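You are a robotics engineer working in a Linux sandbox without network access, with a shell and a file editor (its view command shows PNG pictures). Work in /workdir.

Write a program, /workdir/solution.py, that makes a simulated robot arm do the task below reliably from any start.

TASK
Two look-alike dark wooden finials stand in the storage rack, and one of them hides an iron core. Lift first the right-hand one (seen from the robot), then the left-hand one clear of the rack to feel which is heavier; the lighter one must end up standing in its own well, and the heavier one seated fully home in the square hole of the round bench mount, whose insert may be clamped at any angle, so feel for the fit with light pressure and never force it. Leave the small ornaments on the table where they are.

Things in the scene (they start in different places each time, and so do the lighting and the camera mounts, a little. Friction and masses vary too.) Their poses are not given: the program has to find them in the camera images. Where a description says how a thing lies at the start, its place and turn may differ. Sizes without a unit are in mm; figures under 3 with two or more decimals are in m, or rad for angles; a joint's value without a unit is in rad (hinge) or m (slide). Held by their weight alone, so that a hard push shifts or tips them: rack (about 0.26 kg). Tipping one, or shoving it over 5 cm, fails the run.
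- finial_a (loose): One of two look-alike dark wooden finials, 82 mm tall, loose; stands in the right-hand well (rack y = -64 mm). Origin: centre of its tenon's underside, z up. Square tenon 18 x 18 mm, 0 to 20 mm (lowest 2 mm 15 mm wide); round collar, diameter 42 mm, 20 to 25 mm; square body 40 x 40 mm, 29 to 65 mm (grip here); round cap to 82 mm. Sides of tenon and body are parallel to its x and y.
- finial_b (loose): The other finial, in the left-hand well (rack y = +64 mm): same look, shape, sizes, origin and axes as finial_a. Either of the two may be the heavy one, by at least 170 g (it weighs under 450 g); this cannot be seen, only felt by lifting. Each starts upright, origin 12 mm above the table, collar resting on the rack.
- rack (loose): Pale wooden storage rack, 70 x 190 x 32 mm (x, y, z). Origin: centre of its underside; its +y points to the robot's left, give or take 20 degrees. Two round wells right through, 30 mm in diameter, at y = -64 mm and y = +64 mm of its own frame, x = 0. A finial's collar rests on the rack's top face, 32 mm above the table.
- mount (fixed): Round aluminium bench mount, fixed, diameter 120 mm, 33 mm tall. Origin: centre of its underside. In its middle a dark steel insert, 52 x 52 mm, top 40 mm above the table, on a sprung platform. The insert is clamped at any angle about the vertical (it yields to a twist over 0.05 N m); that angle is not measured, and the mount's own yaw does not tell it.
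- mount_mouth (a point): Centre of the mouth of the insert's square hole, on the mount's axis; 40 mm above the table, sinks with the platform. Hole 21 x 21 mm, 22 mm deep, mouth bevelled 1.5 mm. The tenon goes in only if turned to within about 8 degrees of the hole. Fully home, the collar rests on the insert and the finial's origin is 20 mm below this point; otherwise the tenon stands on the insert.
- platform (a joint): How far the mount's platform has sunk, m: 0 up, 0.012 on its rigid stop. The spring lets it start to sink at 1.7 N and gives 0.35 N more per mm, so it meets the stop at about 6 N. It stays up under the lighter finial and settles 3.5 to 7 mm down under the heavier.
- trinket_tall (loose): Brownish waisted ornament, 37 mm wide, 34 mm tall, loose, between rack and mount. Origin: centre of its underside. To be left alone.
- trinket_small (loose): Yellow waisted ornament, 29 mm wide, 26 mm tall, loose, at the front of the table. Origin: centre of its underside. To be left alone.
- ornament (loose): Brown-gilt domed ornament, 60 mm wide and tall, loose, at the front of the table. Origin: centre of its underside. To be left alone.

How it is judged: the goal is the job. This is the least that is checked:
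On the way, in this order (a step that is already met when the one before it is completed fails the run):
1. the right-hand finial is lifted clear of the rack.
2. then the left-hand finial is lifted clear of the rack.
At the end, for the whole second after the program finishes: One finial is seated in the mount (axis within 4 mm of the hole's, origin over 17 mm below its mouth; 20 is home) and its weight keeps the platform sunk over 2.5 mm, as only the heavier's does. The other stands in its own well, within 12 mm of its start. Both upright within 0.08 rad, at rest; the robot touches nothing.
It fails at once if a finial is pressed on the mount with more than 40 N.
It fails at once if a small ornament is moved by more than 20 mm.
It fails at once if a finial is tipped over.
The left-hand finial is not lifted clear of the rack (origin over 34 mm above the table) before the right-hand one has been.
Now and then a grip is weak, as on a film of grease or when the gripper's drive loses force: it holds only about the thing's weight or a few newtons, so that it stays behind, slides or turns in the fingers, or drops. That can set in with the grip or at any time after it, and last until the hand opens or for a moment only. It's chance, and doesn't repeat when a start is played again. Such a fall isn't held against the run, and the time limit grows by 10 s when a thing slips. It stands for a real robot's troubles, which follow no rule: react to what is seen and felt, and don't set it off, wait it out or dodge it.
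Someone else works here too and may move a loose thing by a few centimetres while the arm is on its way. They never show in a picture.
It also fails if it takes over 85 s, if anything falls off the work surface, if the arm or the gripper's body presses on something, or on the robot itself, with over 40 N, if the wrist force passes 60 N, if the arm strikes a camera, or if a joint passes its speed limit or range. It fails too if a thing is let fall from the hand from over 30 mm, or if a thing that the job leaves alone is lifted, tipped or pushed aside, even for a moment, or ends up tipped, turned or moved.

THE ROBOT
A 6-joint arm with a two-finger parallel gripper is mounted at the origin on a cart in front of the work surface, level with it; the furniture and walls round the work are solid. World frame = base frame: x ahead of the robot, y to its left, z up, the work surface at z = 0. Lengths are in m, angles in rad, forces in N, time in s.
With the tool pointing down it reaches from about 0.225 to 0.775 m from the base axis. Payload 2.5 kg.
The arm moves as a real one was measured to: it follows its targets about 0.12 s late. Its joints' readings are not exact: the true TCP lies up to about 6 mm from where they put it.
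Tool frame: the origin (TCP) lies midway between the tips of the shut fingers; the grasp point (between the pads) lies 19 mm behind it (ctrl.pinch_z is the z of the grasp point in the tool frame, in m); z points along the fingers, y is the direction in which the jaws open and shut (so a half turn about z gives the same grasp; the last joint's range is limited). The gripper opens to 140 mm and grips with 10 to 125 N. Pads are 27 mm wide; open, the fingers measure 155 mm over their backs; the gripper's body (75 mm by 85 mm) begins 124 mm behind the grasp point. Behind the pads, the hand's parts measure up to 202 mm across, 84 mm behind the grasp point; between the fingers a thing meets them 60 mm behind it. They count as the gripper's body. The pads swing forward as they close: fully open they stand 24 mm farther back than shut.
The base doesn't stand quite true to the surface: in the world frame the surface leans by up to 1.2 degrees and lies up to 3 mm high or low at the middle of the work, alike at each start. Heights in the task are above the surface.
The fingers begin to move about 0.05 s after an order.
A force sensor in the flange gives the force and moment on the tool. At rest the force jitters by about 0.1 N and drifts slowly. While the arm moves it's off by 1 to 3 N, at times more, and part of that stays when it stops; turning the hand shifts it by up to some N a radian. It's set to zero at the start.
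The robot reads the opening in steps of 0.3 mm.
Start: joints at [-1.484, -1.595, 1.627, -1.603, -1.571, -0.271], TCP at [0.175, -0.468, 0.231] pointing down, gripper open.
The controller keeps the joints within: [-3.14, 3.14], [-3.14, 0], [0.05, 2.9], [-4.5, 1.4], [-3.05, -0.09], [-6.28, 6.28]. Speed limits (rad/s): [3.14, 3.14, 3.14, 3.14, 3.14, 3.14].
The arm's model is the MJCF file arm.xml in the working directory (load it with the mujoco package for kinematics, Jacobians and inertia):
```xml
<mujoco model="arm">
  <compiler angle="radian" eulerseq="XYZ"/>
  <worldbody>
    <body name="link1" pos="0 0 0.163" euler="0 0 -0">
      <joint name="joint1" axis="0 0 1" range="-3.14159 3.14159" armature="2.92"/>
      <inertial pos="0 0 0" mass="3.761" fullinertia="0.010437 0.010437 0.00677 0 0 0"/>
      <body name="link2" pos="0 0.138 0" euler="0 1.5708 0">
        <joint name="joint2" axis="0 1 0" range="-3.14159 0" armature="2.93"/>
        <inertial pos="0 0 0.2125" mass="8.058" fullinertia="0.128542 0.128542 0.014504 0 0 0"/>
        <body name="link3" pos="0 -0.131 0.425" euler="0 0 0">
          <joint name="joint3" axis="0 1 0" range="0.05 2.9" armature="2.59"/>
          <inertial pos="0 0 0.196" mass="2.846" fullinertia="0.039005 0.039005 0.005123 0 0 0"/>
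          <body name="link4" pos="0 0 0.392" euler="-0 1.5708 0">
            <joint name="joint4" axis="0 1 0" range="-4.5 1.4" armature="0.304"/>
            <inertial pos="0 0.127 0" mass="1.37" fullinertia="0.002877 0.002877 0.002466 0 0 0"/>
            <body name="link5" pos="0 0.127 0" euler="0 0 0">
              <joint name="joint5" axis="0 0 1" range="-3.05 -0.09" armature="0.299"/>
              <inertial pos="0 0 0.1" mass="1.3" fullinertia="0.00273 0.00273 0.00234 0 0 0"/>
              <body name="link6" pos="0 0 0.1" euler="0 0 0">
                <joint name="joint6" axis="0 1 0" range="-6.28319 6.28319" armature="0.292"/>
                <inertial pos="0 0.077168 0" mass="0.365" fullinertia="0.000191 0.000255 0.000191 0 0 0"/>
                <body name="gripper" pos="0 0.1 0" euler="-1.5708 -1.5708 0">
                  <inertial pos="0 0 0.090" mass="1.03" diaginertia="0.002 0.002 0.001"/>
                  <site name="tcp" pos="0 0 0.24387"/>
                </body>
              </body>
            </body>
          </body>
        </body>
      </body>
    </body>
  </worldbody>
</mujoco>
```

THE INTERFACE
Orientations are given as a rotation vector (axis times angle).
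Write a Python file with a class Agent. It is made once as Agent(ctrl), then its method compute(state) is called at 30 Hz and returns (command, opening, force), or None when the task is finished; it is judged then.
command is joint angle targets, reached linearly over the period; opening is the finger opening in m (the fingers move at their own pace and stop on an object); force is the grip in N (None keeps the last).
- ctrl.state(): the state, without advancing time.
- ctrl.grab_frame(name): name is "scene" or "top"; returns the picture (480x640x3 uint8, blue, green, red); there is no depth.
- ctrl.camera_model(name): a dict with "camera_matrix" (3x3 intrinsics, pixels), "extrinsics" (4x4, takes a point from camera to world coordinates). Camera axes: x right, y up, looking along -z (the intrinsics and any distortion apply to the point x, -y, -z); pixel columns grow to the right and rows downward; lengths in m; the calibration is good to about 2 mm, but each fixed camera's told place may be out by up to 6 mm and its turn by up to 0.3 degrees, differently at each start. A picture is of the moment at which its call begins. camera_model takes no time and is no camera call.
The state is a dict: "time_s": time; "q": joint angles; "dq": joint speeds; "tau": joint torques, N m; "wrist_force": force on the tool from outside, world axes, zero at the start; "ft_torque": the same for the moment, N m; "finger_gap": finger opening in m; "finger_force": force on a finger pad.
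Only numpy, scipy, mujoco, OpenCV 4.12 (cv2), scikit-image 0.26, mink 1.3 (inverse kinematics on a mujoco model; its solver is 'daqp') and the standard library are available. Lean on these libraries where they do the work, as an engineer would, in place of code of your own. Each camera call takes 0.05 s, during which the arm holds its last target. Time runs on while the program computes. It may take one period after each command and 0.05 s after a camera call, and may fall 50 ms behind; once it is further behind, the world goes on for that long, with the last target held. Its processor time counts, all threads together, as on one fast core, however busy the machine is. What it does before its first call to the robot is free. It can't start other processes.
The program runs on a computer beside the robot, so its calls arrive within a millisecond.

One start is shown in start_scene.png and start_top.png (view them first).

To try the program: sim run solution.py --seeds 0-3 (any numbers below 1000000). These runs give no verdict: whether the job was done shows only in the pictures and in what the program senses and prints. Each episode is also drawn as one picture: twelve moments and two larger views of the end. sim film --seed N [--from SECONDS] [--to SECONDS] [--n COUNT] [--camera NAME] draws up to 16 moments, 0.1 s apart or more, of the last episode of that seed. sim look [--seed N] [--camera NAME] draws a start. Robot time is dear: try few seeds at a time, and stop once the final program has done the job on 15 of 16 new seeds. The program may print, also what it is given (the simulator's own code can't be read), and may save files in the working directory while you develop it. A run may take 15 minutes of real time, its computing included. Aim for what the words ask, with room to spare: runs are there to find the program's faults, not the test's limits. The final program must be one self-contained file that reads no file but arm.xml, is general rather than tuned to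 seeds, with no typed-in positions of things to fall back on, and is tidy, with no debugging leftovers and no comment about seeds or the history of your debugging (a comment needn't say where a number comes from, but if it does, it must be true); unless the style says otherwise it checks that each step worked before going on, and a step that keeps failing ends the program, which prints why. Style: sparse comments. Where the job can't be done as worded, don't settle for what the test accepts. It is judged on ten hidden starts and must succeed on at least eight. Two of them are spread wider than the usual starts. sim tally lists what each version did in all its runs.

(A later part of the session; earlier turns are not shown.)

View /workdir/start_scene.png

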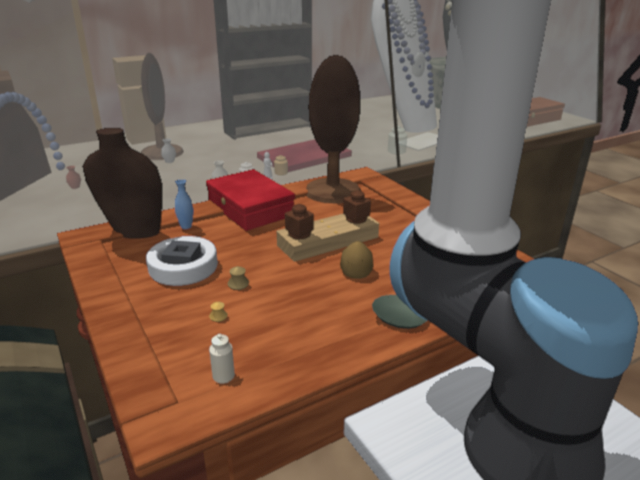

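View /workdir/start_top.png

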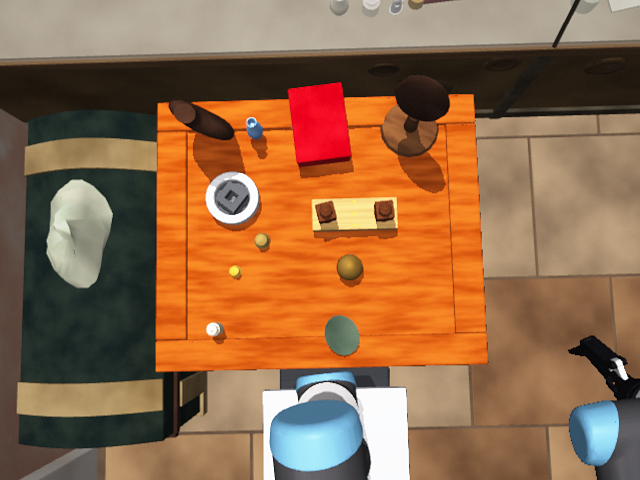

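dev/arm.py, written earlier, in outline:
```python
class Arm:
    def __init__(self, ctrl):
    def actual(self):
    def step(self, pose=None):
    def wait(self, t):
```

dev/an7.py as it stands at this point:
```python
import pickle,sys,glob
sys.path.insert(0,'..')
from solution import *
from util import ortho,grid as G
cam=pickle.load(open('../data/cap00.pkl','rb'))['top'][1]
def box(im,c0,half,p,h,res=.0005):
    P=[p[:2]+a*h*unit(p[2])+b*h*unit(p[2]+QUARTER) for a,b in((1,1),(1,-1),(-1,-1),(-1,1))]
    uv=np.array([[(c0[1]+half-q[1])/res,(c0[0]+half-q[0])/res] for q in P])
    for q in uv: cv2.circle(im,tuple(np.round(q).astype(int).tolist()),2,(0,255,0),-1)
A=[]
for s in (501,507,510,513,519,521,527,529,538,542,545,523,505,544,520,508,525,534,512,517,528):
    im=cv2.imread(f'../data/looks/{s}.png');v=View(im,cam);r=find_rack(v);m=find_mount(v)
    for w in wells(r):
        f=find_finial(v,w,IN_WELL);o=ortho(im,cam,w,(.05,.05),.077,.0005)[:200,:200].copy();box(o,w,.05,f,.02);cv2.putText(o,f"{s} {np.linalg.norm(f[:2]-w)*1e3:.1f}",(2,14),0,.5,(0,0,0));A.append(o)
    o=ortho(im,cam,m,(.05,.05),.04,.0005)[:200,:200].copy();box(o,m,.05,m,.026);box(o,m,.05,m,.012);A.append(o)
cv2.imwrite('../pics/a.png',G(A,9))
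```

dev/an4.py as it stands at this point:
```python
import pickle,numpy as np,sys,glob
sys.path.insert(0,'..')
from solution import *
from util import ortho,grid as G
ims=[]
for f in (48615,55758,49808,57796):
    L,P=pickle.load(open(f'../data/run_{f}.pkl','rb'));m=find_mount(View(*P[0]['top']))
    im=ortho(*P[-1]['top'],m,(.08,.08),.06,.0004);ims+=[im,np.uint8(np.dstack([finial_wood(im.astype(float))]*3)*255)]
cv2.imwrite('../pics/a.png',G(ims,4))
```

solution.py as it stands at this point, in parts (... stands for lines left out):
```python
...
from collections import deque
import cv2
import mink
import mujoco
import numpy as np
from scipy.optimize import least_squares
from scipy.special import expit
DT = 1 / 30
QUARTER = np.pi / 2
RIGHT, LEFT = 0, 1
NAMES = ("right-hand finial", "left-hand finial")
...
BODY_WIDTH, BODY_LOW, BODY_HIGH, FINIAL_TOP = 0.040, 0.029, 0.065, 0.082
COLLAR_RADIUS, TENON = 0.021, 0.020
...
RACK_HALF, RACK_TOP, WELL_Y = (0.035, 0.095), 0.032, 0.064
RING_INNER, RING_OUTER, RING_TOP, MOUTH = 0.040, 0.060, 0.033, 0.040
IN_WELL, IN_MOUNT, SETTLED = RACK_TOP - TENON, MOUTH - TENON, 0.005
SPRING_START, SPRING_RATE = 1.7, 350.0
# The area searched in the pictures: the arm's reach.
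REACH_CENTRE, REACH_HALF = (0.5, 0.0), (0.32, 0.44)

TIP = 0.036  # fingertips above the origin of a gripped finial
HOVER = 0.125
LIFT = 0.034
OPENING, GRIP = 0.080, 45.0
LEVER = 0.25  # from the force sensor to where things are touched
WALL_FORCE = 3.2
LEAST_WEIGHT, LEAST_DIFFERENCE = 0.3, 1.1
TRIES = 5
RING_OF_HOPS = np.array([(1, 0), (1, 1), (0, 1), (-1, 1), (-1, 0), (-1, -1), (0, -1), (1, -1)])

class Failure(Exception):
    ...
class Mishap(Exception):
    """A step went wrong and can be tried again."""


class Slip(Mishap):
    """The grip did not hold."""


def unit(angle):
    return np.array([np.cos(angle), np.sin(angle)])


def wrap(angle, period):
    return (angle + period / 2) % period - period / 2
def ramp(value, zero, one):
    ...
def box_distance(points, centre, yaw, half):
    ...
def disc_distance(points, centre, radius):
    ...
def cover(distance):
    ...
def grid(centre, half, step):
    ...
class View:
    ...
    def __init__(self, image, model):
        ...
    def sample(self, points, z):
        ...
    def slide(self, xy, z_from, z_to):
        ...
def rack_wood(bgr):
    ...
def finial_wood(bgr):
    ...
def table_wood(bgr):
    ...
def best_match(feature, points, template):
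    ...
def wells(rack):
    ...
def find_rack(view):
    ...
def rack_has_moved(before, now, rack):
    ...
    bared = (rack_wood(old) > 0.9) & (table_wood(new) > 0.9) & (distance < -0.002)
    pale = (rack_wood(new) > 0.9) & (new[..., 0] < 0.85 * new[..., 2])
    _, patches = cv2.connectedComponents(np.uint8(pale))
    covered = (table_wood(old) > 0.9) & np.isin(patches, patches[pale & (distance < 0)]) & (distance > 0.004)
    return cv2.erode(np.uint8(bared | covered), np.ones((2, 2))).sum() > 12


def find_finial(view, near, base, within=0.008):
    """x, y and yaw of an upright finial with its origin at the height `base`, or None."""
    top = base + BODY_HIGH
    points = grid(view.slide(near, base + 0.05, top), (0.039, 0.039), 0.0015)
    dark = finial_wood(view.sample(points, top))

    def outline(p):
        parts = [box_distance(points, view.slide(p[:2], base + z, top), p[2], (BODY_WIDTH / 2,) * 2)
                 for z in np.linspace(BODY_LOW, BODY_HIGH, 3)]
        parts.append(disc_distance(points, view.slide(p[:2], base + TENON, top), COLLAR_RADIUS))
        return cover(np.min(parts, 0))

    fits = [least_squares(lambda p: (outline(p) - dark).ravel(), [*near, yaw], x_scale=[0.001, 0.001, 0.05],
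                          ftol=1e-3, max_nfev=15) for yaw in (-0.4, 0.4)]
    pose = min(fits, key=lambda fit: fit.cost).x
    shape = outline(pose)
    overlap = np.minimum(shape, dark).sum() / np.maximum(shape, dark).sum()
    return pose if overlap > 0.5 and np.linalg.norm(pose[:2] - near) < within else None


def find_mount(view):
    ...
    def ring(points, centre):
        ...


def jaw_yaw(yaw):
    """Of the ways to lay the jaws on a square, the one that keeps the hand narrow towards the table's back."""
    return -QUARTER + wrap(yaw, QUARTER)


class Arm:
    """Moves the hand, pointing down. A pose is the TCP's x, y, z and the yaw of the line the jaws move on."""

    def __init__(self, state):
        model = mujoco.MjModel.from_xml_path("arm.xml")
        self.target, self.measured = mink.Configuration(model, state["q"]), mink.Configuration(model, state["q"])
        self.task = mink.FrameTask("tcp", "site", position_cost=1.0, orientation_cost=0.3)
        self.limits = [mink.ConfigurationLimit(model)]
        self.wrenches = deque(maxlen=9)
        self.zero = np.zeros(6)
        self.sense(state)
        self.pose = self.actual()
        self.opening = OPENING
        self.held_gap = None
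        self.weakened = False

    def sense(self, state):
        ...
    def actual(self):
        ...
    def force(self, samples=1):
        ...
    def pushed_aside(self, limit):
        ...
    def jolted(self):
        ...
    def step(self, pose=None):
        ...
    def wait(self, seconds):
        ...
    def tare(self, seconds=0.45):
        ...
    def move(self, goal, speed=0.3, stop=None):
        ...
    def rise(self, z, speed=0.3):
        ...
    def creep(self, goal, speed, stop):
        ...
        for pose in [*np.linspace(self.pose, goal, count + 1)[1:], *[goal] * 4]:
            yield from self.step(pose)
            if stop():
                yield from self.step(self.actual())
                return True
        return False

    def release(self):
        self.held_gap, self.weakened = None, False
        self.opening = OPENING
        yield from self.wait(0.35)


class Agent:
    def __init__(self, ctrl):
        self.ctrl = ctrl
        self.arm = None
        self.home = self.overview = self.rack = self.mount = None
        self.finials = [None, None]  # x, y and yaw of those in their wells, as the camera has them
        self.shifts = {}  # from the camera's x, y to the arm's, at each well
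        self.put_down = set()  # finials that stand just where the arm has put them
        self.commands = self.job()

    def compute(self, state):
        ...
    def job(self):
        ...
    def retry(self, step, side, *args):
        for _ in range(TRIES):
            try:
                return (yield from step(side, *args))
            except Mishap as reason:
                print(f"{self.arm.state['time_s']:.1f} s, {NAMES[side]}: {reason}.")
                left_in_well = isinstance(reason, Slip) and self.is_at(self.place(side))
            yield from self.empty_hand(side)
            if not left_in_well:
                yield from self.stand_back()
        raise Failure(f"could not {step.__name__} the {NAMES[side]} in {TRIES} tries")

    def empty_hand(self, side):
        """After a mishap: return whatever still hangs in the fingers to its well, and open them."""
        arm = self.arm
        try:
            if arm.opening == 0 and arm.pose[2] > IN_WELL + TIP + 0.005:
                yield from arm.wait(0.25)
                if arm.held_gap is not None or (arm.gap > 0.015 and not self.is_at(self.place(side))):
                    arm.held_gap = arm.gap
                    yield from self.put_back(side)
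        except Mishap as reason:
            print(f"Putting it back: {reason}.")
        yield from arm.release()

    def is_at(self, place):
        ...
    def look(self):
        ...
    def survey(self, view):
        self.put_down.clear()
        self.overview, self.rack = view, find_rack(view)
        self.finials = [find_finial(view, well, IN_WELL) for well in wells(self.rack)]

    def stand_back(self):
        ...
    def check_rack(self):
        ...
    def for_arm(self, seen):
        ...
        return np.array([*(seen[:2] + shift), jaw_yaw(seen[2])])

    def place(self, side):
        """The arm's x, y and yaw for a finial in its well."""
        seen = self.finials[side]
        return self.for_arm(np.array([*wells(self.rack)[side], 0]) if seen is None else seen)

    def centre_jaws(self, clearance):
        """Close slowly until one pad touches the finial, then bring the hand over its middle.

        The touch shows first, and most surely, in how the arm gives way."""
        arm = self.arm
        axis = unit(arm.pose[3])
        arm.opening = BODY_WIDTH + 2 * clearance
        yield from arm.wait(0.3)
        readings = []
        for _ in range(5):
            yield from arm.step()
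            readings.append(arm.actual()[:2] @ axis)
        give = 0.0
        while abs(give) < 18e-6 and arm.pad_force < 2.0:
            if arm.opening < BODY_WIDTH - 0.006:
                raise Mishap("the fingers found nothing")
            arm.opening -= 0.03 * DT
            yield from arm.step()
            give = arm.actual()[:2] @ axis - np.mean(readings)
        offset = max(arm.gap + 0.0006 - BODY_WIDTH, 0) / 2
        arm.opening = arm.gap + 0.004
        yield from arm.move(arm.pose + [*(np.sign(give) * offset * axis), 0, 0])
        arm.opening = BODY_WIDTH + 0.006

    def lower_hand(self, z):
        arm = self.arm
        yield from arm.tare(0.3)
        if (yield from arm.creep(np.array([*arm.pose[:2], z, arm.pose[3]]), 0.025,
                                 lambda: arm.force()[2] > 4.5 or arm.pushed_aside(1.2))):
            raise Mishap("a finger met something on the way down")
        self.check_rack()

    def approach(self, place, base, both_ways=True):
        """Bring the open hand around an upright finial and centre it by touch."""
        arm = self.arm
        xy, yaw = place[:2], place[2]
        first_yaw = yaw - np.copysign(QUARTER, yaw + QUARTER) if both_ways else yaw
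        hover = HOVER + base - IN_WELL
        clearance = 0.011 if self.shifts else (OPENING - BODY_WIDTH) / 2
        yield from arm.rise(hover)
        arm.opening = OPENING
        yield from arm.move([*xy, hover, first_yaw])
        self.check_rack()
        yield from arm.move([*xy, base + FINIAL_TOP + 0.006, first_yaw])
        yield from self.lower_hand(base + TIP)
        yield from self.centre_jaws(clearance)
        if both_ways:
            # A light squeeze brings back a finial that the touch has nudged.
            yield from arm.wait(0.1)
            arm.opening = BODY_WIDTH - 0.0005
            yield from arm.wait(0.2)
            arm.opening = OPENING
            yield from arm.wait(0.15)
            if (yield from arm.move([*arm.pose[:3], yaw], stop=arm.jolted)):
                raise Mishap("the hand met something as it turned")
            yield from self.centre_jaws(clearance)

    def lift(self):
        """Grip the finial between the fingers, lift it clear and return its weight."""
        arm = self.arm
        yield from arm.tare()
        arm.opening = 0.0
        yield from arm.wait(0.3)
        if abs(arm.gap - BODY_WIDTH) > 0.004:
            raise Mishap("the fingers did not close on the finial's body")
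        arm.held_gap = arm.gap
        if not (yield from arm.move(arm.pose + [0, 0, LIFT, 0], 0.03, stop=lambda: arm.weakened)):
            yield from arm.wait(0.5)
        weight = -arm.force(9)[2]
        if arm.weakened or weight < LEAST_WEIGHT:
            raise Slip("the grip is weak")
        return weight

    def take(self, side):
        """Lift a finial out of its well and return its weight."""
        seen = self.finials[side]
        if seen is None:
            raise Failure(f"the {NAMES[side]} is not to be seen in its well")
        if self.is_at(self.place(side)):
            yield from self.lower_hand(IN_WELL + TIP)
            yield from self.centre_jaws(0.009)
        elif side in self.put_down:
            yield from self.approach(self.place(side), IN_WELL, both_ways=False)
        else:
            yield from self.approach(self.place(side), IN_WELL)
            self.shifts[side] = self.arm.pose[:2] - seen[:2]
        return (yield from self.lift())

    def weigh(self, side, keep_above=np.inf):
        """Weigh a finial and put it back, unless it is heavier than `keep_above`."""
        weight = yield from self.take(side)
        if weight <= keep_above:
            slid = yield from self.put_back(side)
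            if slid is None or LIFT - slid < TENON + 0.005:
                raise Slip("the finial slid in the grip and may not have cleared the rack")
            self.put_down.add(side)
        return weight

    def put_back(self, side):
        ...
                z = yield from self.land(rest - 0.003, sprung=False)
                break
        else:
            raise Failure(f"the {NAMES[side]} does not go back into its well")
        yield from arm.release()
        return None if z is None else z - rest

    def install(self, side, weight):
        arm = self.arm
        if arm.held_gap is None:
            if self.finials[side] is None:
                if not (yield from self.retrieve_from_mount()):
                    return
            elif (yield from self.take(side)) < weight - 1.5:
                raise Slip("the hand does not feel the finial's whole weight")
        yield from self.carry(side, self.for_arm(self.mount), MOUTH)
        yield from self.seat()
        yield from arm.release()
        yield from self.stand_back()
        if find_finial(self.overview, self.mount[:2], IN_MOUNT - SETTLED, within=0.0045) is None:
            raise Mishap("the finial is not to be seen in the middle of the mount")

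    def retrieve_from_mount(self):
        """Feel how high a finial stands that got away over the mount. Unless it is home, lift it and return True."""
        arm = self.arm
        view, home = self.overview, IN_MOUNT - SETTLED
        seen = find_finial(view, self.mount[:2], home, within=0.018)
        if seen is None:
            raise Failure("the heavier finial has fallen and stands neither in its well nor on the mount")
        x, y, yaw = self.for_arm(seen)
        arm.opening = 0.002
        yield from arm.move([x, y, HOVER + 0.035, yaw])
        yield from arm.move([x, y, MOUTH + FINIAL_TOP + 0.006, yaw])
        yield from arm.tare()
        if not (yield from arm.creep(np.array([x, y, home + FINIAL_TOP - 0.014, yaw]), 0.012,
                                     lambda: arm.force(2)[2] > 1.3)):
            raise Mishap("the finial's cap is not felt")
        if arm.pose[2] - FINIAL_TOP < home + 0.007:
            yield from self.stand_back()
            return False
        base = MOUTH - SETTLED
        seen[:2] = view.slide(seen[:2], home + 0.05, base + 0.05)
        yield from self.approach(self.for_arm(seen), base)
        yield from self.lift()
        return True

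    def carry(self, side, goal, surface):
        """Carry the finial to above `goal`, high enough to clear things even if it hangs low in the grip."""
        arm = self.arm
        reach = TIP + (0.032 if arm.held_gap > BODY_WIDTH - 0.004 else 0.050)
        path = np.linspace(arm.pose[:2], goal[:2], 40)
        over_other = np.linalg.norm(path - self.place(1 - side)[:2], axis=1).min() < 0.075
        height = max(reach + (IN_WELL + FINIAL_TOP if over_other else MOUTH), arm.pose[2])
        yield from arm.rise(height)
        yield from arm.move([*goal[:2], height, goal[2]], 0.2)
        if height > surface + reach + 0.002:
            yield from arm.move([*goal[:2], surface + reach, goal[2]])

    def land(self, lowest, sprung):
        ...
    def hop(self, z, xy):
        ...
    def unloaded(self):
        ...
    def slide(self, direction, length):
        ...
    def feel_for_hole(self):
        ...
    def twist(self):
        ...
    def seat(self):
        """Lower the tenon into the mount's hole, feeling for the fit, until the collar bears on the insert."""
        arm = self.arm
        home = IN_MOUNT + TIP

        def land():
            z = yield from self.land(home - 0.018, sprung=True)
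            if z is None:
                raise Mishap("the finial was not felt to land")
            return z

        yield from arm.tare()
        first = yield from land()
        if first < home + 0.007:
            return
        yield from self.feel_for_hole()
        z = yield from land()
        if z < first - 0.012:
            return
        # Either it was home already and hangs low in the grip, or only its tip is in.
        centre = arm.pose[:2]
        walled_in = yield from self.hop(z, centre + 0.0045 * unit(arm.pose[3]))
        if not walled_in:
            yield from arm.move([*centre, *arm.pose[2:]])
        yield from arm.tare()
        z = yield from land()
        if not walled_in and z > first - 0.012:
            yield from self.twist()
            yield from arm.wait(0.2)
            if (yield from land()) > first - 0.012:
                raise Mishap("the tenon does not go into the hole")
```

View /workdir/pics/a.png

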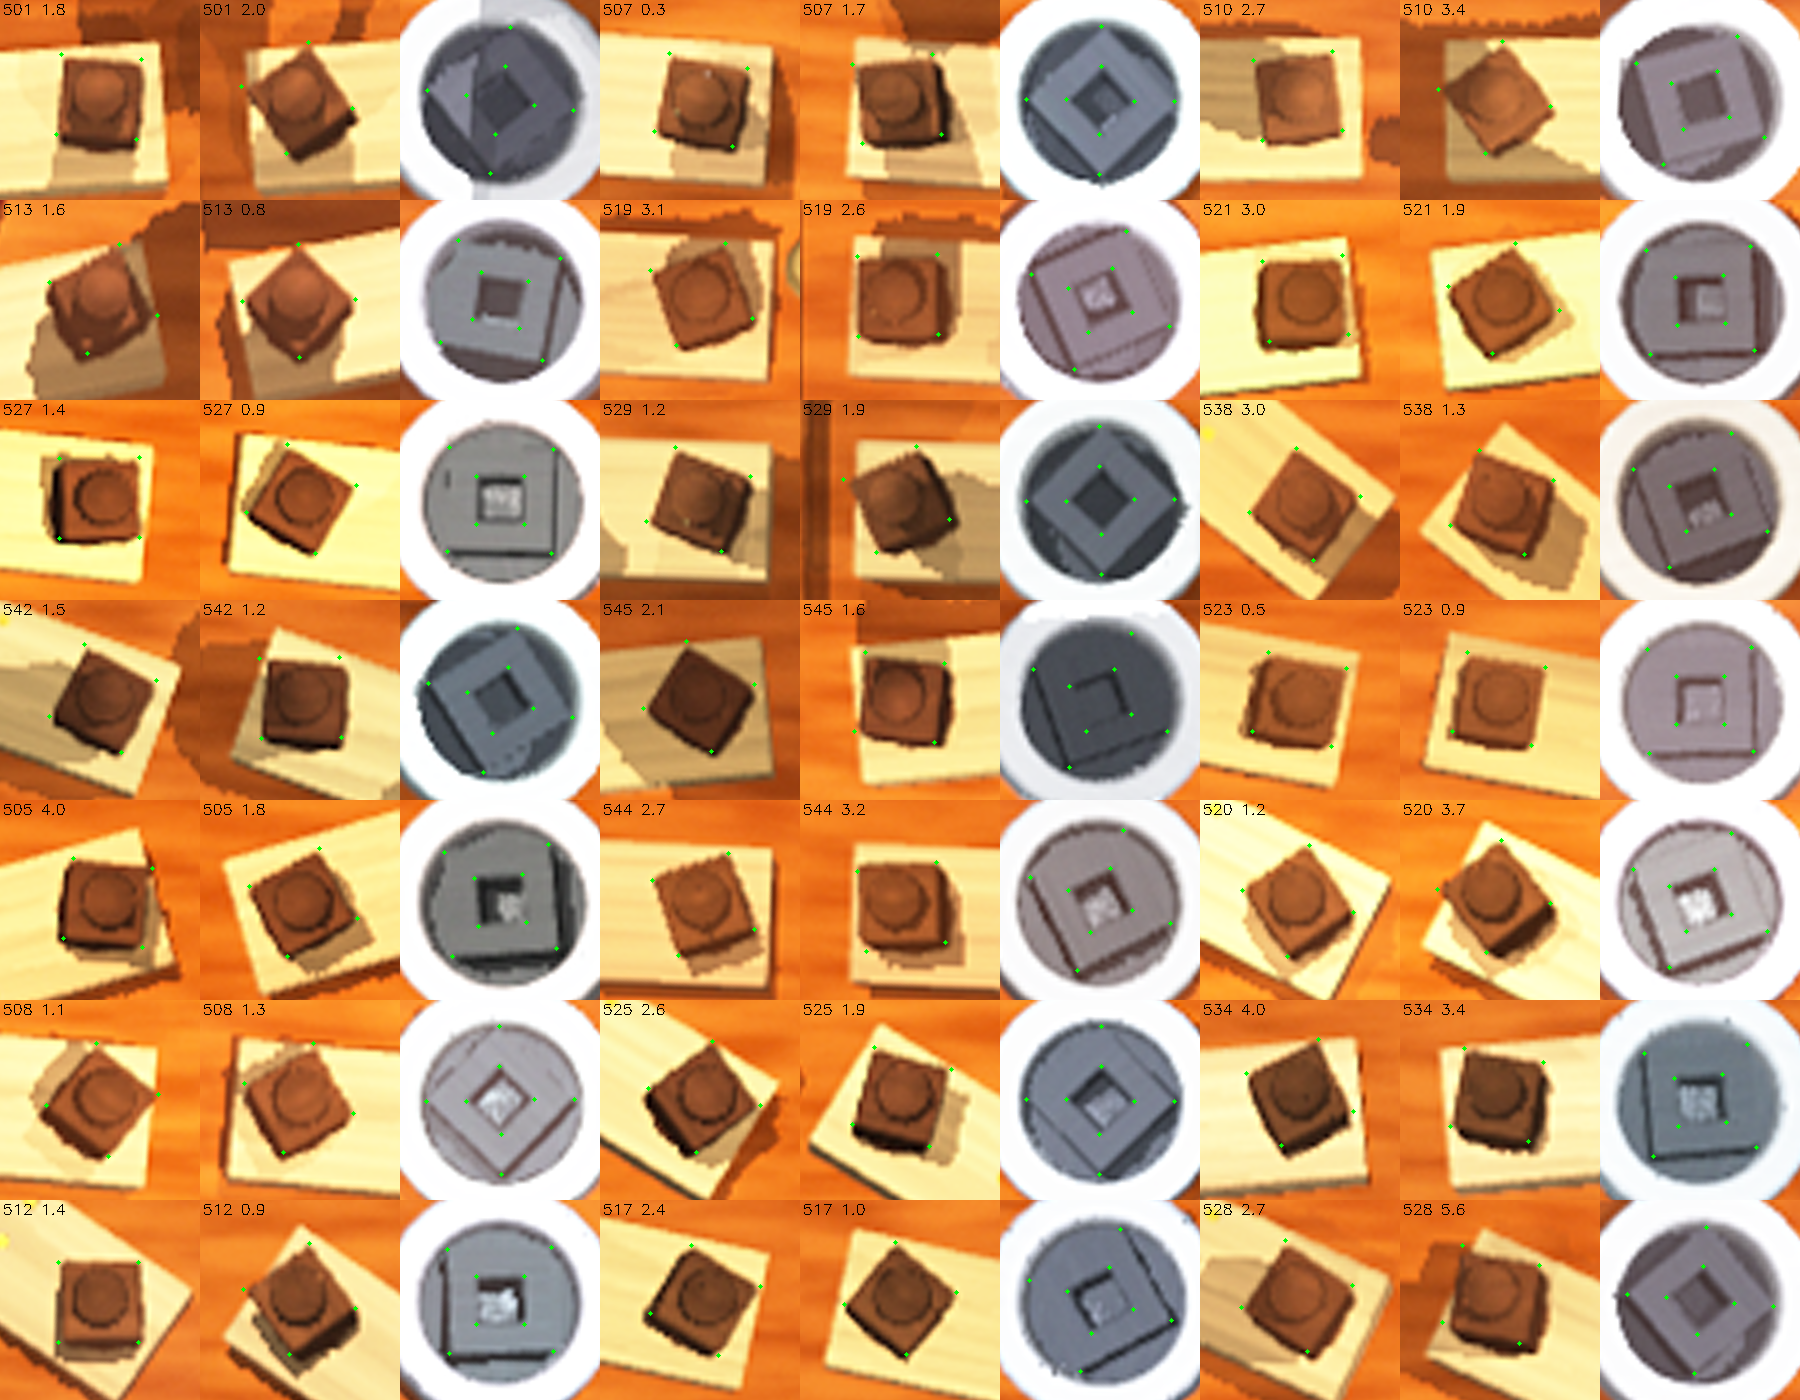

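```bash
cd /workdir; python - <<'E'
s=open('solution.py').read()
def sub(a,b,n=1):
    global s
    assert s.count(a)==n,a
    s=s.replace(a,b)
sub("def find_finial(view, near, base, within=0.008):","def find_finial(view, near, base, within, rack=None):")
sub('''    dark = finial_wood(view.sample(points, top))
''','''    dark = finial_wood(view.sample(points, top))
    if rack is not None:
        # The shaded table beside the rack can pass for a finial.
        over_rack = box_distance(view.slide(points, top, RACK_TOP), rack[:2], rack[2], RACK_HALF) < -0.001
        points, dark = points[over_rack], dark[over_rack]
''')
sub("overlap > 0.5","overlap > 0.35")
sub("find_finial(view, well, IN_WELL) for","find_finial(view, well, IN_WELL, 0.008, self.rack) for")
sub("OPENING, GRIP = 0.080, 45.0","WIDE_OPENING, OPENING, GRIP = 0.080, 0.070, 45.0")
sub("        clearance = 0.011 if self.shifts else (OPENING - BODY_WIDTH) / 2\n        yield from arm.rise(hover)\n        arm.opening = OPENING\n",
    "        opening, start_gap = (OPENING, 0.060) if self.shifts else (WIDE_OPENING, WIDE_OPENING)\n        yield from arm.rise(hover)\n        arm.opening = opening\n")
sub("            arm.opening = OPENING\n            yield from arm.wait(0.15)","            arm.opening = opening\n            yield from arm.wait(0.15)")
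sub("centre_jaws(clearance)","centre_jaws(start_gap)",2)
sub("def centre_jaws(self, clearance)","def centre_jaws(self, start_gap)")
sub("arm.opening = BODY_WIDTH + 2 * clearance","arm.opening = start_gap")
sub("centre_jaws(0.009)","centre_jaws(0.056)")
sub('''def unit(angle):''','''class Bump(Mishap):
    """The open hand ran into something."""


def unit(angle):''')
sub('Mishap("a finger met','Bump("a finger met')
sub('Mishap("the hand met','Bump("the hand met')
sub('''        self.commands = self.job()''','''        self.cramped = set()  # wells at which there is no room to turn the hand
        self.commands = self.job()''')
sub('''self.is_at(self.place(side))
            yield from self.empty_hand(side)''','''self.is_at(self.place(side))
                if isinstance(reason, Bump):
                    self.cramped.add(side)
            yield from self.empty_hand(side)''')
sub('''        self.put_down.clear()
        self.overview, self.rack = view, find_rack(view)
''','''        rack = find_rack(view)
        if self.rack is not None and np.linalg.norm(rack[:2] - self.rack[:2]) > 0.006:
            self.cramped.clear()
        self.put_down.clear()
        self.overview, self.rack = view, rack
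''')
sub("elif side in self.put_down:","elif side in self.put_down | self.cramped:")
open('solution.py','w').write(s)
E
cd dev; sed -i 's/f=find_finial(v,w,IN_WELL)/f=find_finial(v,w,IN_WELL,.008,r)/' an7.py; python an7.py; cd ..
cat > dev/inject.py <<'E'

_B=Agent
class Agent(_B):
    def job(self):
        self.home=self.arm.pose; v=self.look(); self.mount=find_mount(v); self.survey(v)
        k=int(self.mount[0]*1e3); self.case={557:'moved',498:'stand',577:'fallin',578:'fallin',486:'low'}[k]; print(self.case); self.once=True
        if self.case=='moved':
            d=np.array([.012,.024,0]); self.finials=[f+d for f in self.finials]
        yield from self.retry(self.install,0,3.0)
        print('done')
    def for_arm(self,seen):
        p=super().for_arm(seen)
        if seen is self.mount and self.case=='stand' and self.once: p=p+[0,0,.35]
        return p
    def lift(self):
        if self.case=='low': yield from self.arm.move(self.arm.pose+[0,0,.016,0])
        return (yield from super().lift())
    def feel_for_hole(self):
        if self.case=='stand' and self.once:
            self.once=False
            yield from self.arm.release()
            raise Slip('injected')
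        yield from super().feel_for_hole()
    def seat(self):
        yield from super().seat()
        if self.case=='fallin' and self.once:
            self.once=False
            yield from self.arm.release()
            raise Slip('injected')
E
cat solution.py dev/wrap.py dev/inject.py > dev/inj.py; sim run dev/inj.py --seeds 0,3,5,7
```

View /workdir/pics/a.png

```text
seed 0: ran (28.36 s, 0.23 s of it while the program computed)
  peaks (forces smoothed over 0.04 s; joint_speed as a share of its limit): {'wrist_N': 36.94, 'joint_speed': 0.59}
  printed:
    moved
    ID 55758 mount [ 0.5576 -0.1713  0.8901] rack [ 0.487  0.158 -0.436]
    4.3 s, right-hand finial: a finger met something on the way down.
      17.0 take (0,) 4.12 [465.4 100.9  82. ] {}
      18.8 carry  None [ 557.6 -171.3  108. ] 
      21.5 land  78.84 [ 557.4 -171.1   73.2] 
      22.3 slide  False [ 554.6 -174.5   73.2] 
      22.9 slide  True [ 556.4 -176.1   72.9] 
      24.3 land  58.0 [ 556.7 -176.1   52.3] 
    done
seed 3: ran (30.41 s, 0.26 s of it while the program computed)
  peaks (forces smoothed over 0.04 s; joint_speed as a share of its limit): {'wrist_N': 6.83, 'joint_speed': 0.72}
  printed:
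    stand
    ID 49808 mount [0.4981 0.0861 0.6283] rack [ 0.506 -0.113  0.42 ]
      12.6 take (0,) 3.31 [ 531.8 -169.7   82. ] {0: [-1.4, 3.9]}
      15.1 carry  None [496.7  90.  108. ] 
      17.9 land  74.99 [496.4  90.   69.6] 
    18.2 s, right-hand finial: injected.
      29.0 retrieve_from_mount  False [ 175.1 -468.3  231.2] 
    done
seed 5: ran (34.18 s, 0.2 s of it while the program computed)
  peaks (forces smoothed over 0.04 s; joint_speed as a share of its limit): {'wrist_N': 6.19, 'joint_speed': 0.72}
  printed:
    fallin
    ID 57796 mount [0.578  0.1485 0.3316] rack [ 0.464 -0.152 -0.364]
      12.4 take (0,) 3.68 [ 443.4 -216.1   82. ] {0: [0.9, -3.9]}
      15.5 carry  None [578.8 144.6 108. ] 
      18.2 land  76.27 [578.7 144.6  70.2] 
      19.1 slide  True [578.2 145.9  70.2] 
      19.5 slide  True [580.1 146.6  69.9] 
      20.7 land  58.35 [580.  146.7  53.1] 
    21.0 s, right-hand finial: injected.
      32.8 retrieve_from_mount  False [ 175.1 -468.3  231.2] 
    done
seed 7: ran (25.15 s, 0.18 s of it while the program computed)
  peaks (forces smoothed over 0.04 s; joint_speed as a share of its limit): {'wrist_N': 7.25, 'joint_speed': 0.72}
  printed:
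    low
    ID 48615 mount [0.4862 0.047  0.2618] rack [ 0.436 -0.145 -0.029]
      13.9 take (0,) 3.54 [ 431.  -212.2   98. ] {0: [-3.4, -3.0]}
      16.3 carry  None [482.7  44.  108. ] 
      18.2 land  91.73 [482.5  44.1  86.4] 
      19.4 slide  True [482.8  42.9  86.3] 
      19.8 slide  True [484.1  43.4  86.2] 
      21.0 land  73.45 [484.2  43.5  68.2] 
    done
seed 0 drawn, picture: /workdir/pics/film_35_0.png
seed 3 drawn, picture: /workdir/pics/film_35_3.png
seed 5 drawn, picture: /workdir/pics/film_35_5.png
seed 7 drawn, picture: /workdir/pics/film_35_7.png
4 run
```

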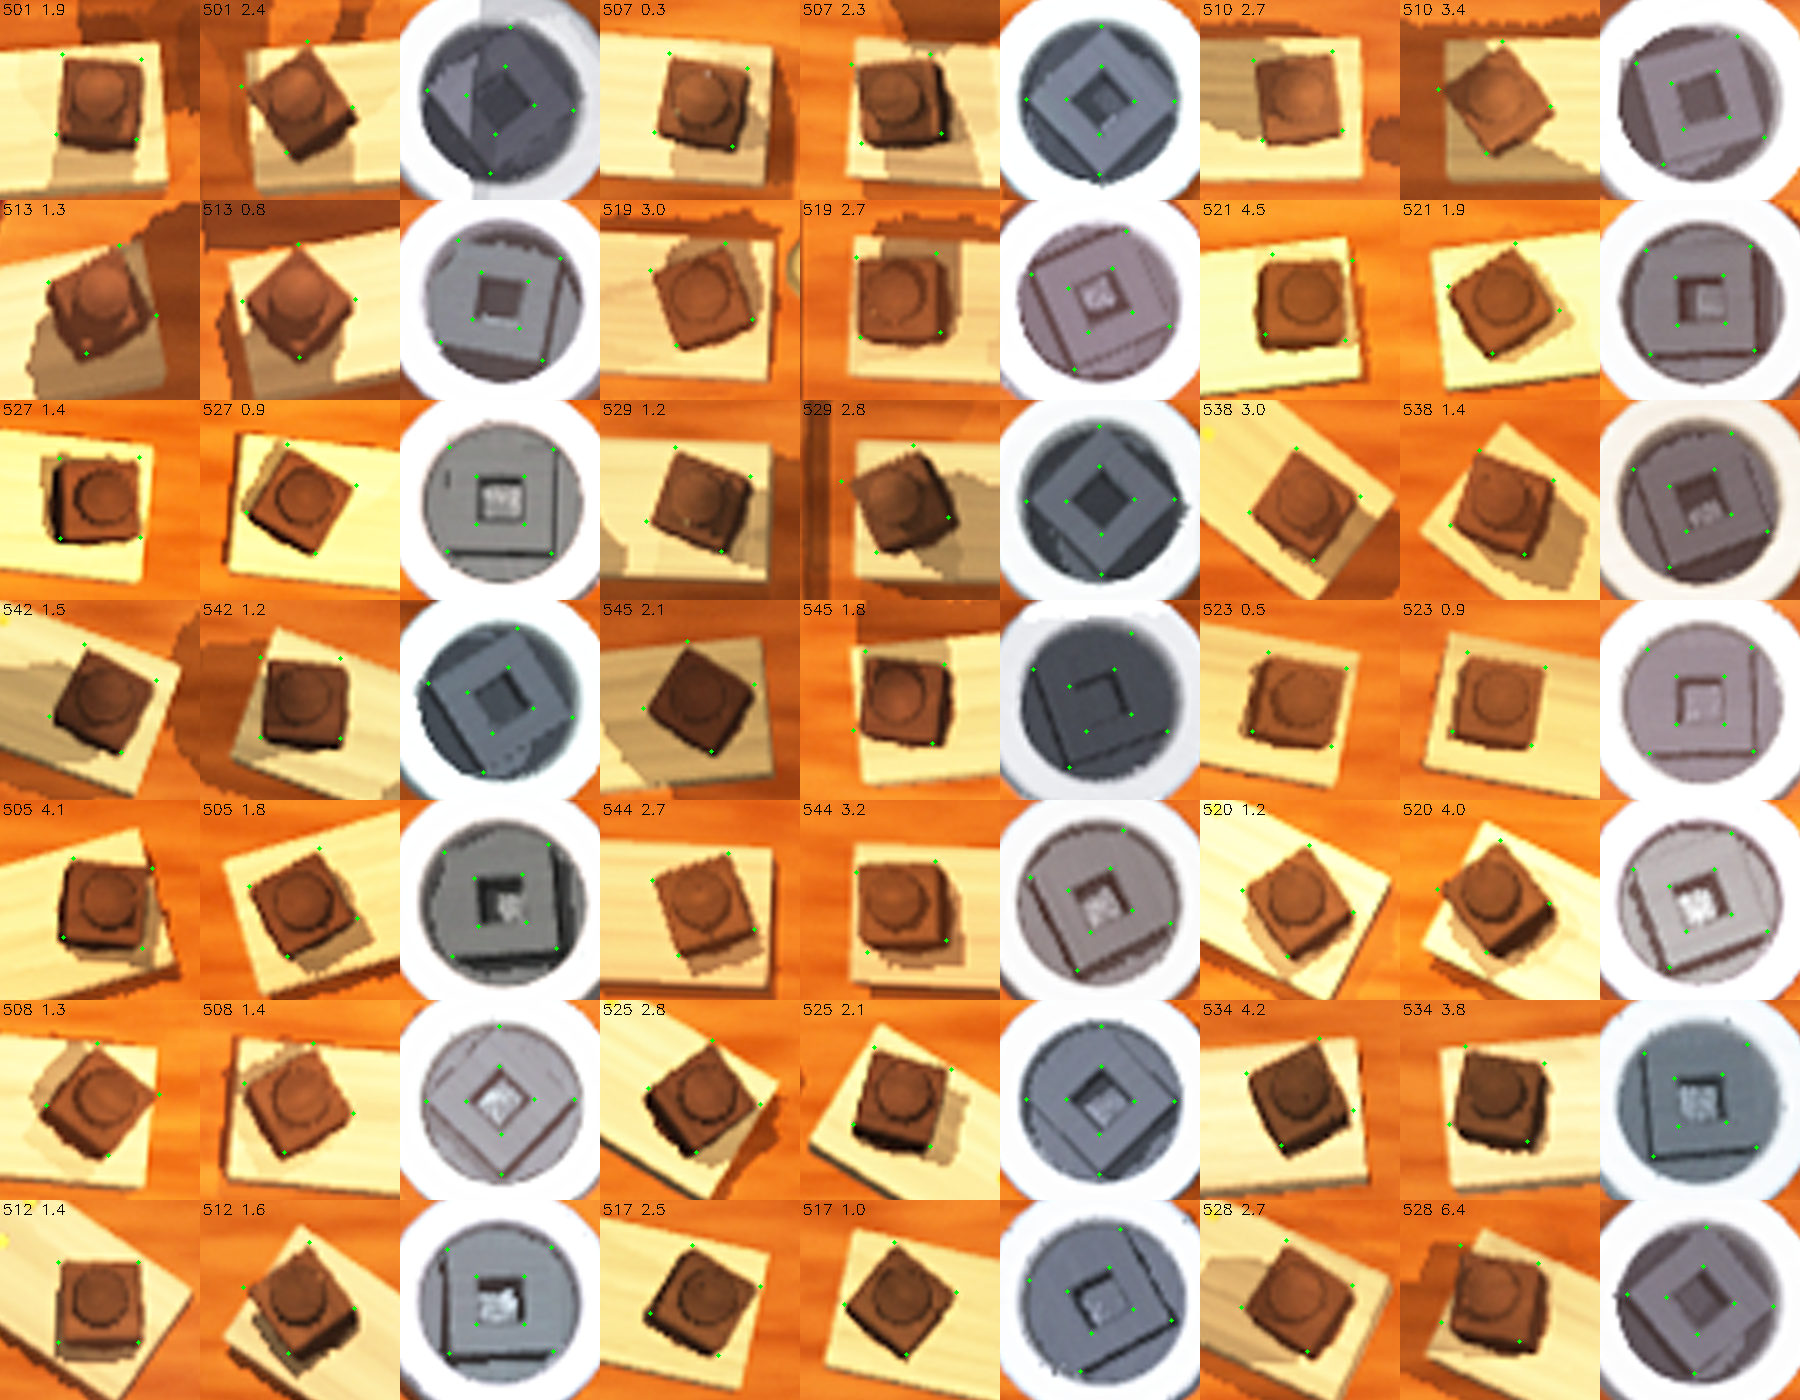

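```bash
cd /workdir; python - <<'E'
s=open('solution.py').read()
def sub(a,b,n=1):
    global s
    assert s.count(a)==n,a
    s=s.replace(a,b)
def between(a,b,new):
    global s
    i=s.index(a); j=s.index(b,i) if b else len(s)
    s=s[:i]+new+s[j:]
sub("within, rack=None):","within):")
between("    if rack is not None:\n        # The shaded","\n    def outline","")
sub("IN_WELL, 0.008, self.rack) for","IN_WELL, within=0.010) for")
sub("self.put_down = set()  # finials that stand just where the arm has put them","self.put_down = {}  # the arm's x, y and yaw for finials that stand just where it has put them")
sub("self.put_down.add(side)","self.put_down[side] = self.arm.pose[[0, 1, 3]]")
between("        seen = self.finials[side]\n        return self.for_arm","    def centre_jaws",'''        if side in self.put_down:
            return self.put_down[side]
        seen = self.finials[side]
        return self.for_arm(np.array([*wells(self.rack)[side], 0.0 if seen is None else seen[2]]))

''')
sub('''        seen = self.finials[side]
        if seen is None:
            raise Failure(f"the {NAMES[side]} is not''','''        if self.finials[side] is None:
            raise Failure(f"the {NAMES[side]} is not''')
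sub("elif side in self.put_down | self.cramped:","elif side in self.put_down or side in self.cramped:")
sub("self.shifts[side] = self.arm.pose[:2] - seen[:2]","self.shifts.setdefault(side, self.arm.pose[:2] - wells(self.rack)[side])")
sub("arm.pose[3]]), 0.025,","arm.pose[3]]), 0.021,")
open('solution.py','w').write(s)
E
cd dev; python - <<'E'
import pickle,numpy as np
for f in (49808,57796):
    L,P=pickle.load(open(f'../data/run_{f}.pkl','rb'))
    c=[l for l in L if l['tag']=='creep' and l['op']==.002]
    print([(round(l['act'][2]*1e3,1),round(l['f'][2],1)) for l in c[-8:]])
E
cd ..; sim film --seed 3 --from 17.5 --to 26.5 --n 8 --camera scene
```

View /workdir/pics/film_35_3.png

```text
[(np.float64(100.7), np.float64(0.5)), (np.float64(100.3), np.float64(0.7)), (np.float64(99.9), np.float64(0.5)), (np.float64(99.5), np.float64(0.8)), (np.float64(99.1), np.float64(1.1)), (np.float64(98.8), np.float64(1.0)), (np.float64(98.4), np.float64(1.5)), (np.float64(98.0), np.float64(1.3))]
[(np.float64(98.3), np.float64(0.5)), (np.float64(97.9), np.float64(0.9)), (np.float64(97.5), np.float64(1.0)), (np.float64(97.1), np.float64(0.7)), (np.float64(96.7), np.float64(0.7)), (np.float64(96.3), np.float64(0.9)), (np.float64(96.0), np.float64(1.4)), (np.float64(95.6), np.float64(1.5))]
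picture: /workdir/pics/part_1_3.png
```

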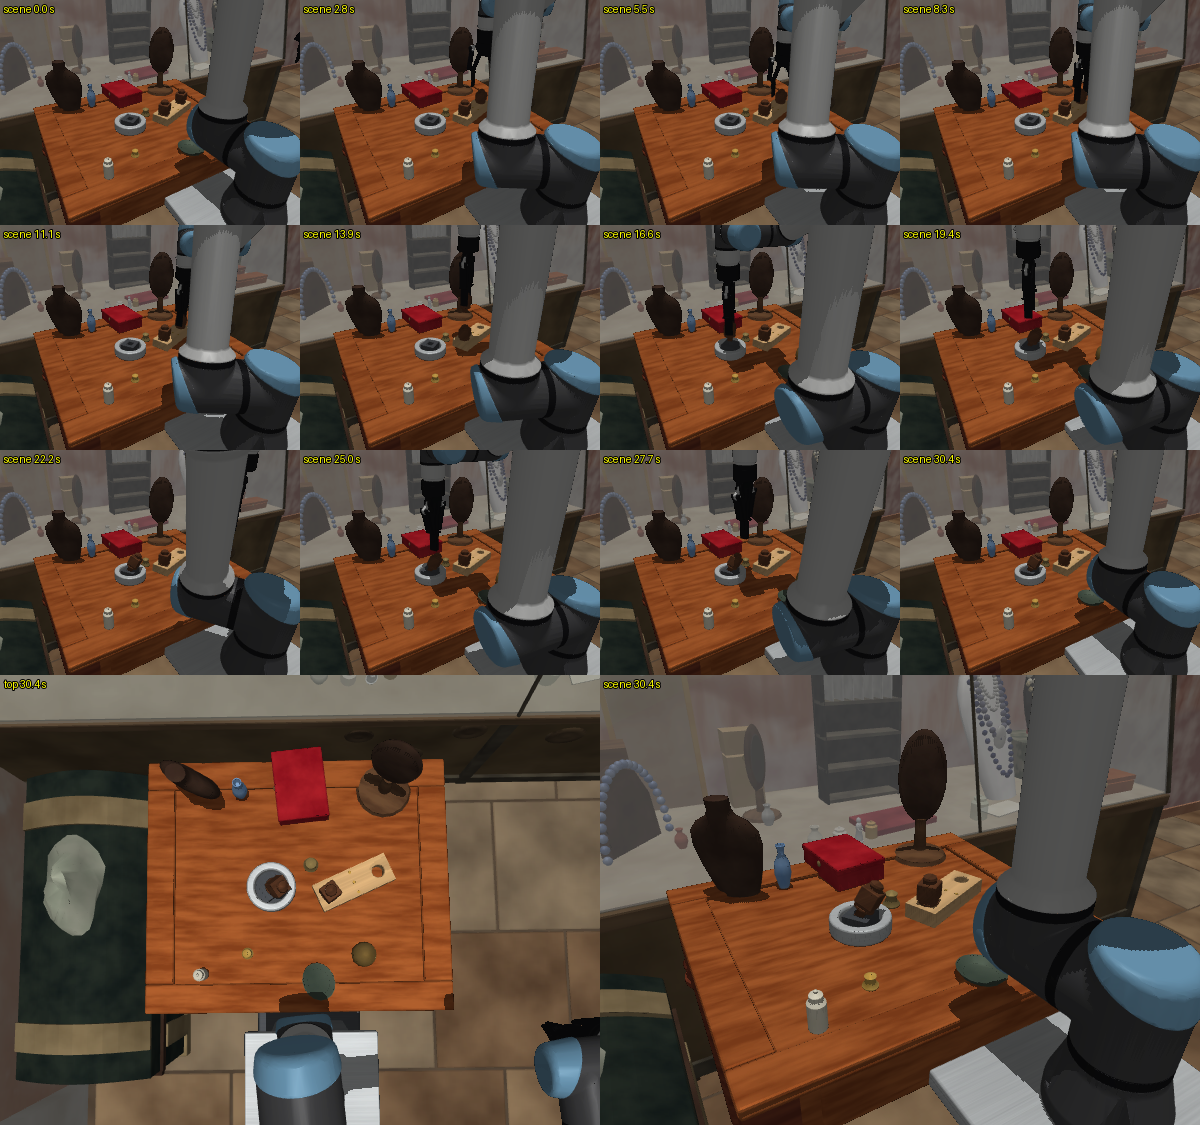

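```bash
cd /workdir; python - <<'E'
s=open('solution.py').read()
def sub(a,b,n=1):
    global s
    assert s.count(a)==n,a
    s=s.replace(a,b)
def between(a,b,new):
    global s
    i=s.index(a); j=s.index(b,i) if b else len(s)
    s=s[:i]+new+s[j:]
between("    def install(","    def carry(",'''    def install(self, side, weight):
        arm = self.arm
        if self.finials[side] is None:
            if self.is_seated():
                return
            yield from self.right_in_mount()
        else:
            if arm.held_gap is None and (yield from self.take(side)) < weight - 1.5:
                raise Slip("the hand does not feel the finial's whole weight")
            yield from self.carry(side, self.for_arm(self.mount), MOUTH)
        yield from self.seat()
        yield from arm.release()
        yield from self.stand_back()
        if not self.is_seated():
            raise Mishap("the finial does not stand true in the mount")

    def is_seated(self):
        return find_finial(self.overview, self.mount[:2], IN_MOUNT - SETTLED, within=0.0045) is not None

    def right_in_mount(self):
        """Squeeze a finial that leans in the mount's hole upright, from both directions, and lift it a little."""
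        arm = self.arm
        seen = find_finial(self.overview, self.mount[:2], MOUTH - SETTLED, within=0.030)
        if seen is None:
            raise Failure("the heavier finial has fallen and stands neither in its well nor in the mount")
        x, y, yaw = self.for_arm(self.mount)
        across = yaw - np.copysign(QUARTER, yaw + QUARTER)
        turns = sorted((across, yaw), key=lambda turn: -abs((seen[:2] - self.mount[:2]) @ unit(turn)))
        arm.opening = 0.115
        yield from arm.move([x, y, HOVER, turns[0]])
        yield from self.lower_hand(IN_MOUNT + TIP + 0.005)
        yield from arm.close_gently()
        arm.opening = WIDE_OPENING
        yield from arm.wait(0.15)
        if (yield from arm.move([*arm.pose[:3], turns[1]], stop=arm.jolted)):
            raise Mishap("the hand met something as it turned")
        yield from arm.close_gently()
        yield from arm.grasp()
        yield from arm.rise(arm.pose[2] + 0.010, 0.03)

''')
sub('''    def release(self):''','''    def close_gently(self):
        while self.opening > BODY_WIDTH - 0.001:
            self.opening -= 0.045 * DT
            yield from self.step()
        yield from self.wait(0.15)

    def grasp(self):
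        self.opening = 0.0
        yield from self.wait(0.3)
        if abs(self.gap - BODY_WIDTH) > 0.004:
            raise Mishap("the fingers did not close on the finial's body")
        self.held_gap = self.gap

    def release(self, opening=OPENING, seconds=0.35):''')
sub('''        self.opening = OPENING
        yield from self.wait(0.35)''','''        self.opening = opening
        yield from self.wait(seconds)''')
between("        arm.opening = 0.0\n        yield from arm.wait(0.3)","        if not (yield from arm.move(arm.pose + [0, 0, LIFT","        yield from arm.grasp()\n")
sub('''            return
        yield from self.feel_for_hole()''','''            return
        if arm.weakened:
            # Sliding needs a firm grip, and here the insert bears the finial while it is renewed.
            yield from arm.release(BODY_WIDTH + 0.008, 0.1)
            yield from arm.grasp()
        yield from self.feel_for_hole()''')
sub("def approach(self, place, base, both_ways=True)","def approach(self, place, both_ways)")
sub("        hover = HOVER + base - IN_WELL\n","")
sub("arm.rise(hover)","arm.rise(HOVER)")
sub("[*xy, hover, first_yaw]","[*xy, HOVER, first_yaw]")
sub("[*xy, base + FINIAL_TOP","[*xy, IN_WELL + FINIAL_TOP")
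sub("lower_hand(base + TIP)","lower_hand(IN_WELL + TIP)")
sub("IN_WELL, both_ways=False)","both_ways=False)")
sub("self.approach(self.place(side), IN_WELL)","self.approach(self.place(side), both_ways=True)")
sub("around an upright finial and","around a finial in its well and")
sub("""            yield from arm.wait(0.1)
            arm.opening = BODY_WIDTH - 0.0005
            yield from arm.wait(0.2)
""","""            yield from arm.close_gently()
""")
sub("first_yaw = yaw - np.copysign(QUARTER, yaw + QUARTER) if","first_yaw = crosswise(yaw) if")
sub("""        across = yaw - np.copysign(QUARTER, yaw + QUARTER)
        turns = sorted((across, yaw)""","""        turns = sorted((crosswise(yaw), yaw)""")
sub('''class Arm:''','''def crosswise(yaw):
    return yaw - np.copysign(QUARTER, yaw + QUARTER)


class Arm:''')
open('solution.py','w').write(s)
w=open('dev/wrap.py').read().replace('retrieve_from_mount','right_in_mount');open('dev/wrap.py','w').write(w)
E
cat > dev/inject.py <<'E'

_B=Agent
class Agent(_B):
    def job(self):
        self.home=self.arm.pose; v=self.look(); self.mount=find_mount(v); self.survey(v)
        k=int(self.mount[0]*1e3); self.case={557:'regrip',498:'stand',486:'low'}[k]; print(self.case); self.once=True
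        yield from self.retry(self.install,0,3.0)
        print('done')
    def for_arm(self,seen):
        p=super().for_arm(seen)
        if seen is self.mount and self.case=='stand' and self.once: p=p+[-.0015,.0015,.35]
        if seen is self.mount and self.case=='regrip': p=p+[.004,.003,0]
        return p
    def lift(self):
        if self.case=='low': yield from self.arm.move(self.arm.pose+[0,0,.016,0])
        return (yield from super().lift())
    def feel_for_hole(self):
        if self.case=='stand' and self.once:
            self.once=False
            yield from self.arm.release()
            raise Slip('injected')
        yield from super().feel_for_hole()
    def seat(self):
        if self.case=='regrip': self.arm.weakened=True
        yield from super().seat()
        if self.case=='low':
            yield from self.arm.rise(self.arm.pose[2]+.012)
            yield from super().seat()
E
cat solution.py dev/wrap.py dev/inject.py > dev/inj.py; sim run dev/inj.py --seeds 0,3,7
```

```text
seed 0: ran (24.58 s, 0.15 s of it while the program computed)
  peaks (forces smoothed over 0.04 s; joint_speed as a share of its limit): {'wrist_N': 6.09, 'joint_speed': 0.72}
  printed:
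    regrip
    ID 55758 mount [ 0.5576 -0.1713  0.8901] rack [ 0.487  0.158 -0.436]
      13.6 take (0,) 3.92 [457.4  97.9  82. ] {0: [-2.4, -1.8]}
      15.4 carry  None [ 559.2 -170.   108. ] 
      18.1 land  79.16 [ 559.1 -169.9   73.2] 
      19.3 slide  False [ 556.2 -173.4   73.2] 
      19.4 slide  True [ 556.1 -173.4   73. ] 
      20.6 land  61.36 [ 556.  -173.3   56.2] 
    done
seed 3: ran (22.95 s, 0.18 s of it while the program computed)
  peaks (forces smoothed over 0.04 s; joint_speed as a share of its limit): {'wrist_N': 6.81, 'joint_speed': 0.72}
  printed:
    stand
    ID 49808 mount [0.4981 0.0861 0.6283] rack [ 0.506 -0.113  0.42 ]
      13.2 take (0,) 3.73 [ 532.1 -169.9   82. ] {0: [0.0, 1.8]}
      15.6 carry  None [496.6  89.3 108. ] 
      18.4 land  76.28 [496.4  89.4  70.8] 
    18.8 s, right-hand finial: injected.
    Giving up: the heavier finial has fallen and stands neither in its well nor in the mount.
seed 7: ran (67.13 s, 0.47 s of it while the program computed)
  peaks (forces smoothed over 0.04 s; joint_speed as a share of its limit): {'wrist_N': 7.25, 'joint_speed': 0.79}
  printed:
    low
    ID 48615 mount [0.4862 0.047  0.2618] rack [ 0.436 -0.145 -0.029]
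      14.3 take (0,) 3.66 [ 431.3 -212.1   98. ] {0: [-2.9, -3.1]}
      16.7 carry  None [483.3  43.9 108. ] 
       pad 18.41 21.6 gap 39.0
       pad 18.44 9.4 gap 39.5
      18.5 land  91.16 [483.2  44.   87. ] 
      19.9 slide  True [483.   44.4  86.8] 
      21.1 slide  True [483.8  44.5  86.6] 
      22.0 slide  True [484.1  43.6  86.6] 
      22.7 land  88.95 [484.2  44.3  82.4] 
      24.2 hop  True [484.2  44.3  95.9] 
      25.8 land  91.18 [484.6  44.4  85. ] 
      27.4 land  88.61 [484.7  44.6  84.4] 
      28.3 slide  True [484.4  45.5  84.3] 
      29.3 slide  True [483.9  45.2  84.1] 
      30.1 slide  True [484.3  43.6  84.2] 
      30.9 land  88.97 [484.3  44.4  84.2] 
      32.3 hop  True [484.3  44.4  96. ] 
      33.8 land  88.23 [484.6  44.4  84. ] 
    36.5 s, right-hand finial: the finial does not stand true in the mount.
      48.1 right_in_mount  None [483.3  43.9  71. ] 
      49.1 land  68.48 [483.2  44.   64.3] 
      50.1 slide  True [483.   44.7  64.2] 
      51.2 slide  True [483.7  44.9  64.1] 
      52.0 slide  True [484.1  43.4  64. ] 
      52.4 land  68.91 [483.7  43.5  64. ] 
      53.7 hop  True [483.7  43.5  75.9] 
      55.2 land  65.83 [483.5  43.5  60.9] 
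      56.8 land  68.18 [483.4  43.5  62.1] 
      57.7 slide  True [483.1  44.7  62. ] 
      58.8 slide  True [483.8  44.9  61.9] 
      59.6 slide  True [484.2  43.5  62. ] 
      60.0 land  68.82 [484.1  43.8  62. ] 
      61.5 hop  True [484.1  43.8  75.8] 
      62.9 land  68.44 [483.9  43.8  63.2] 
    done
seed 0 drawn, picture: /workdir/pics/film_38_0.png
seed 3 drawn, picture: /workdir/pics/film_38_3.png
seed 7 drawn, picture: /workdir/pics/film_38_7.png
3 run
```

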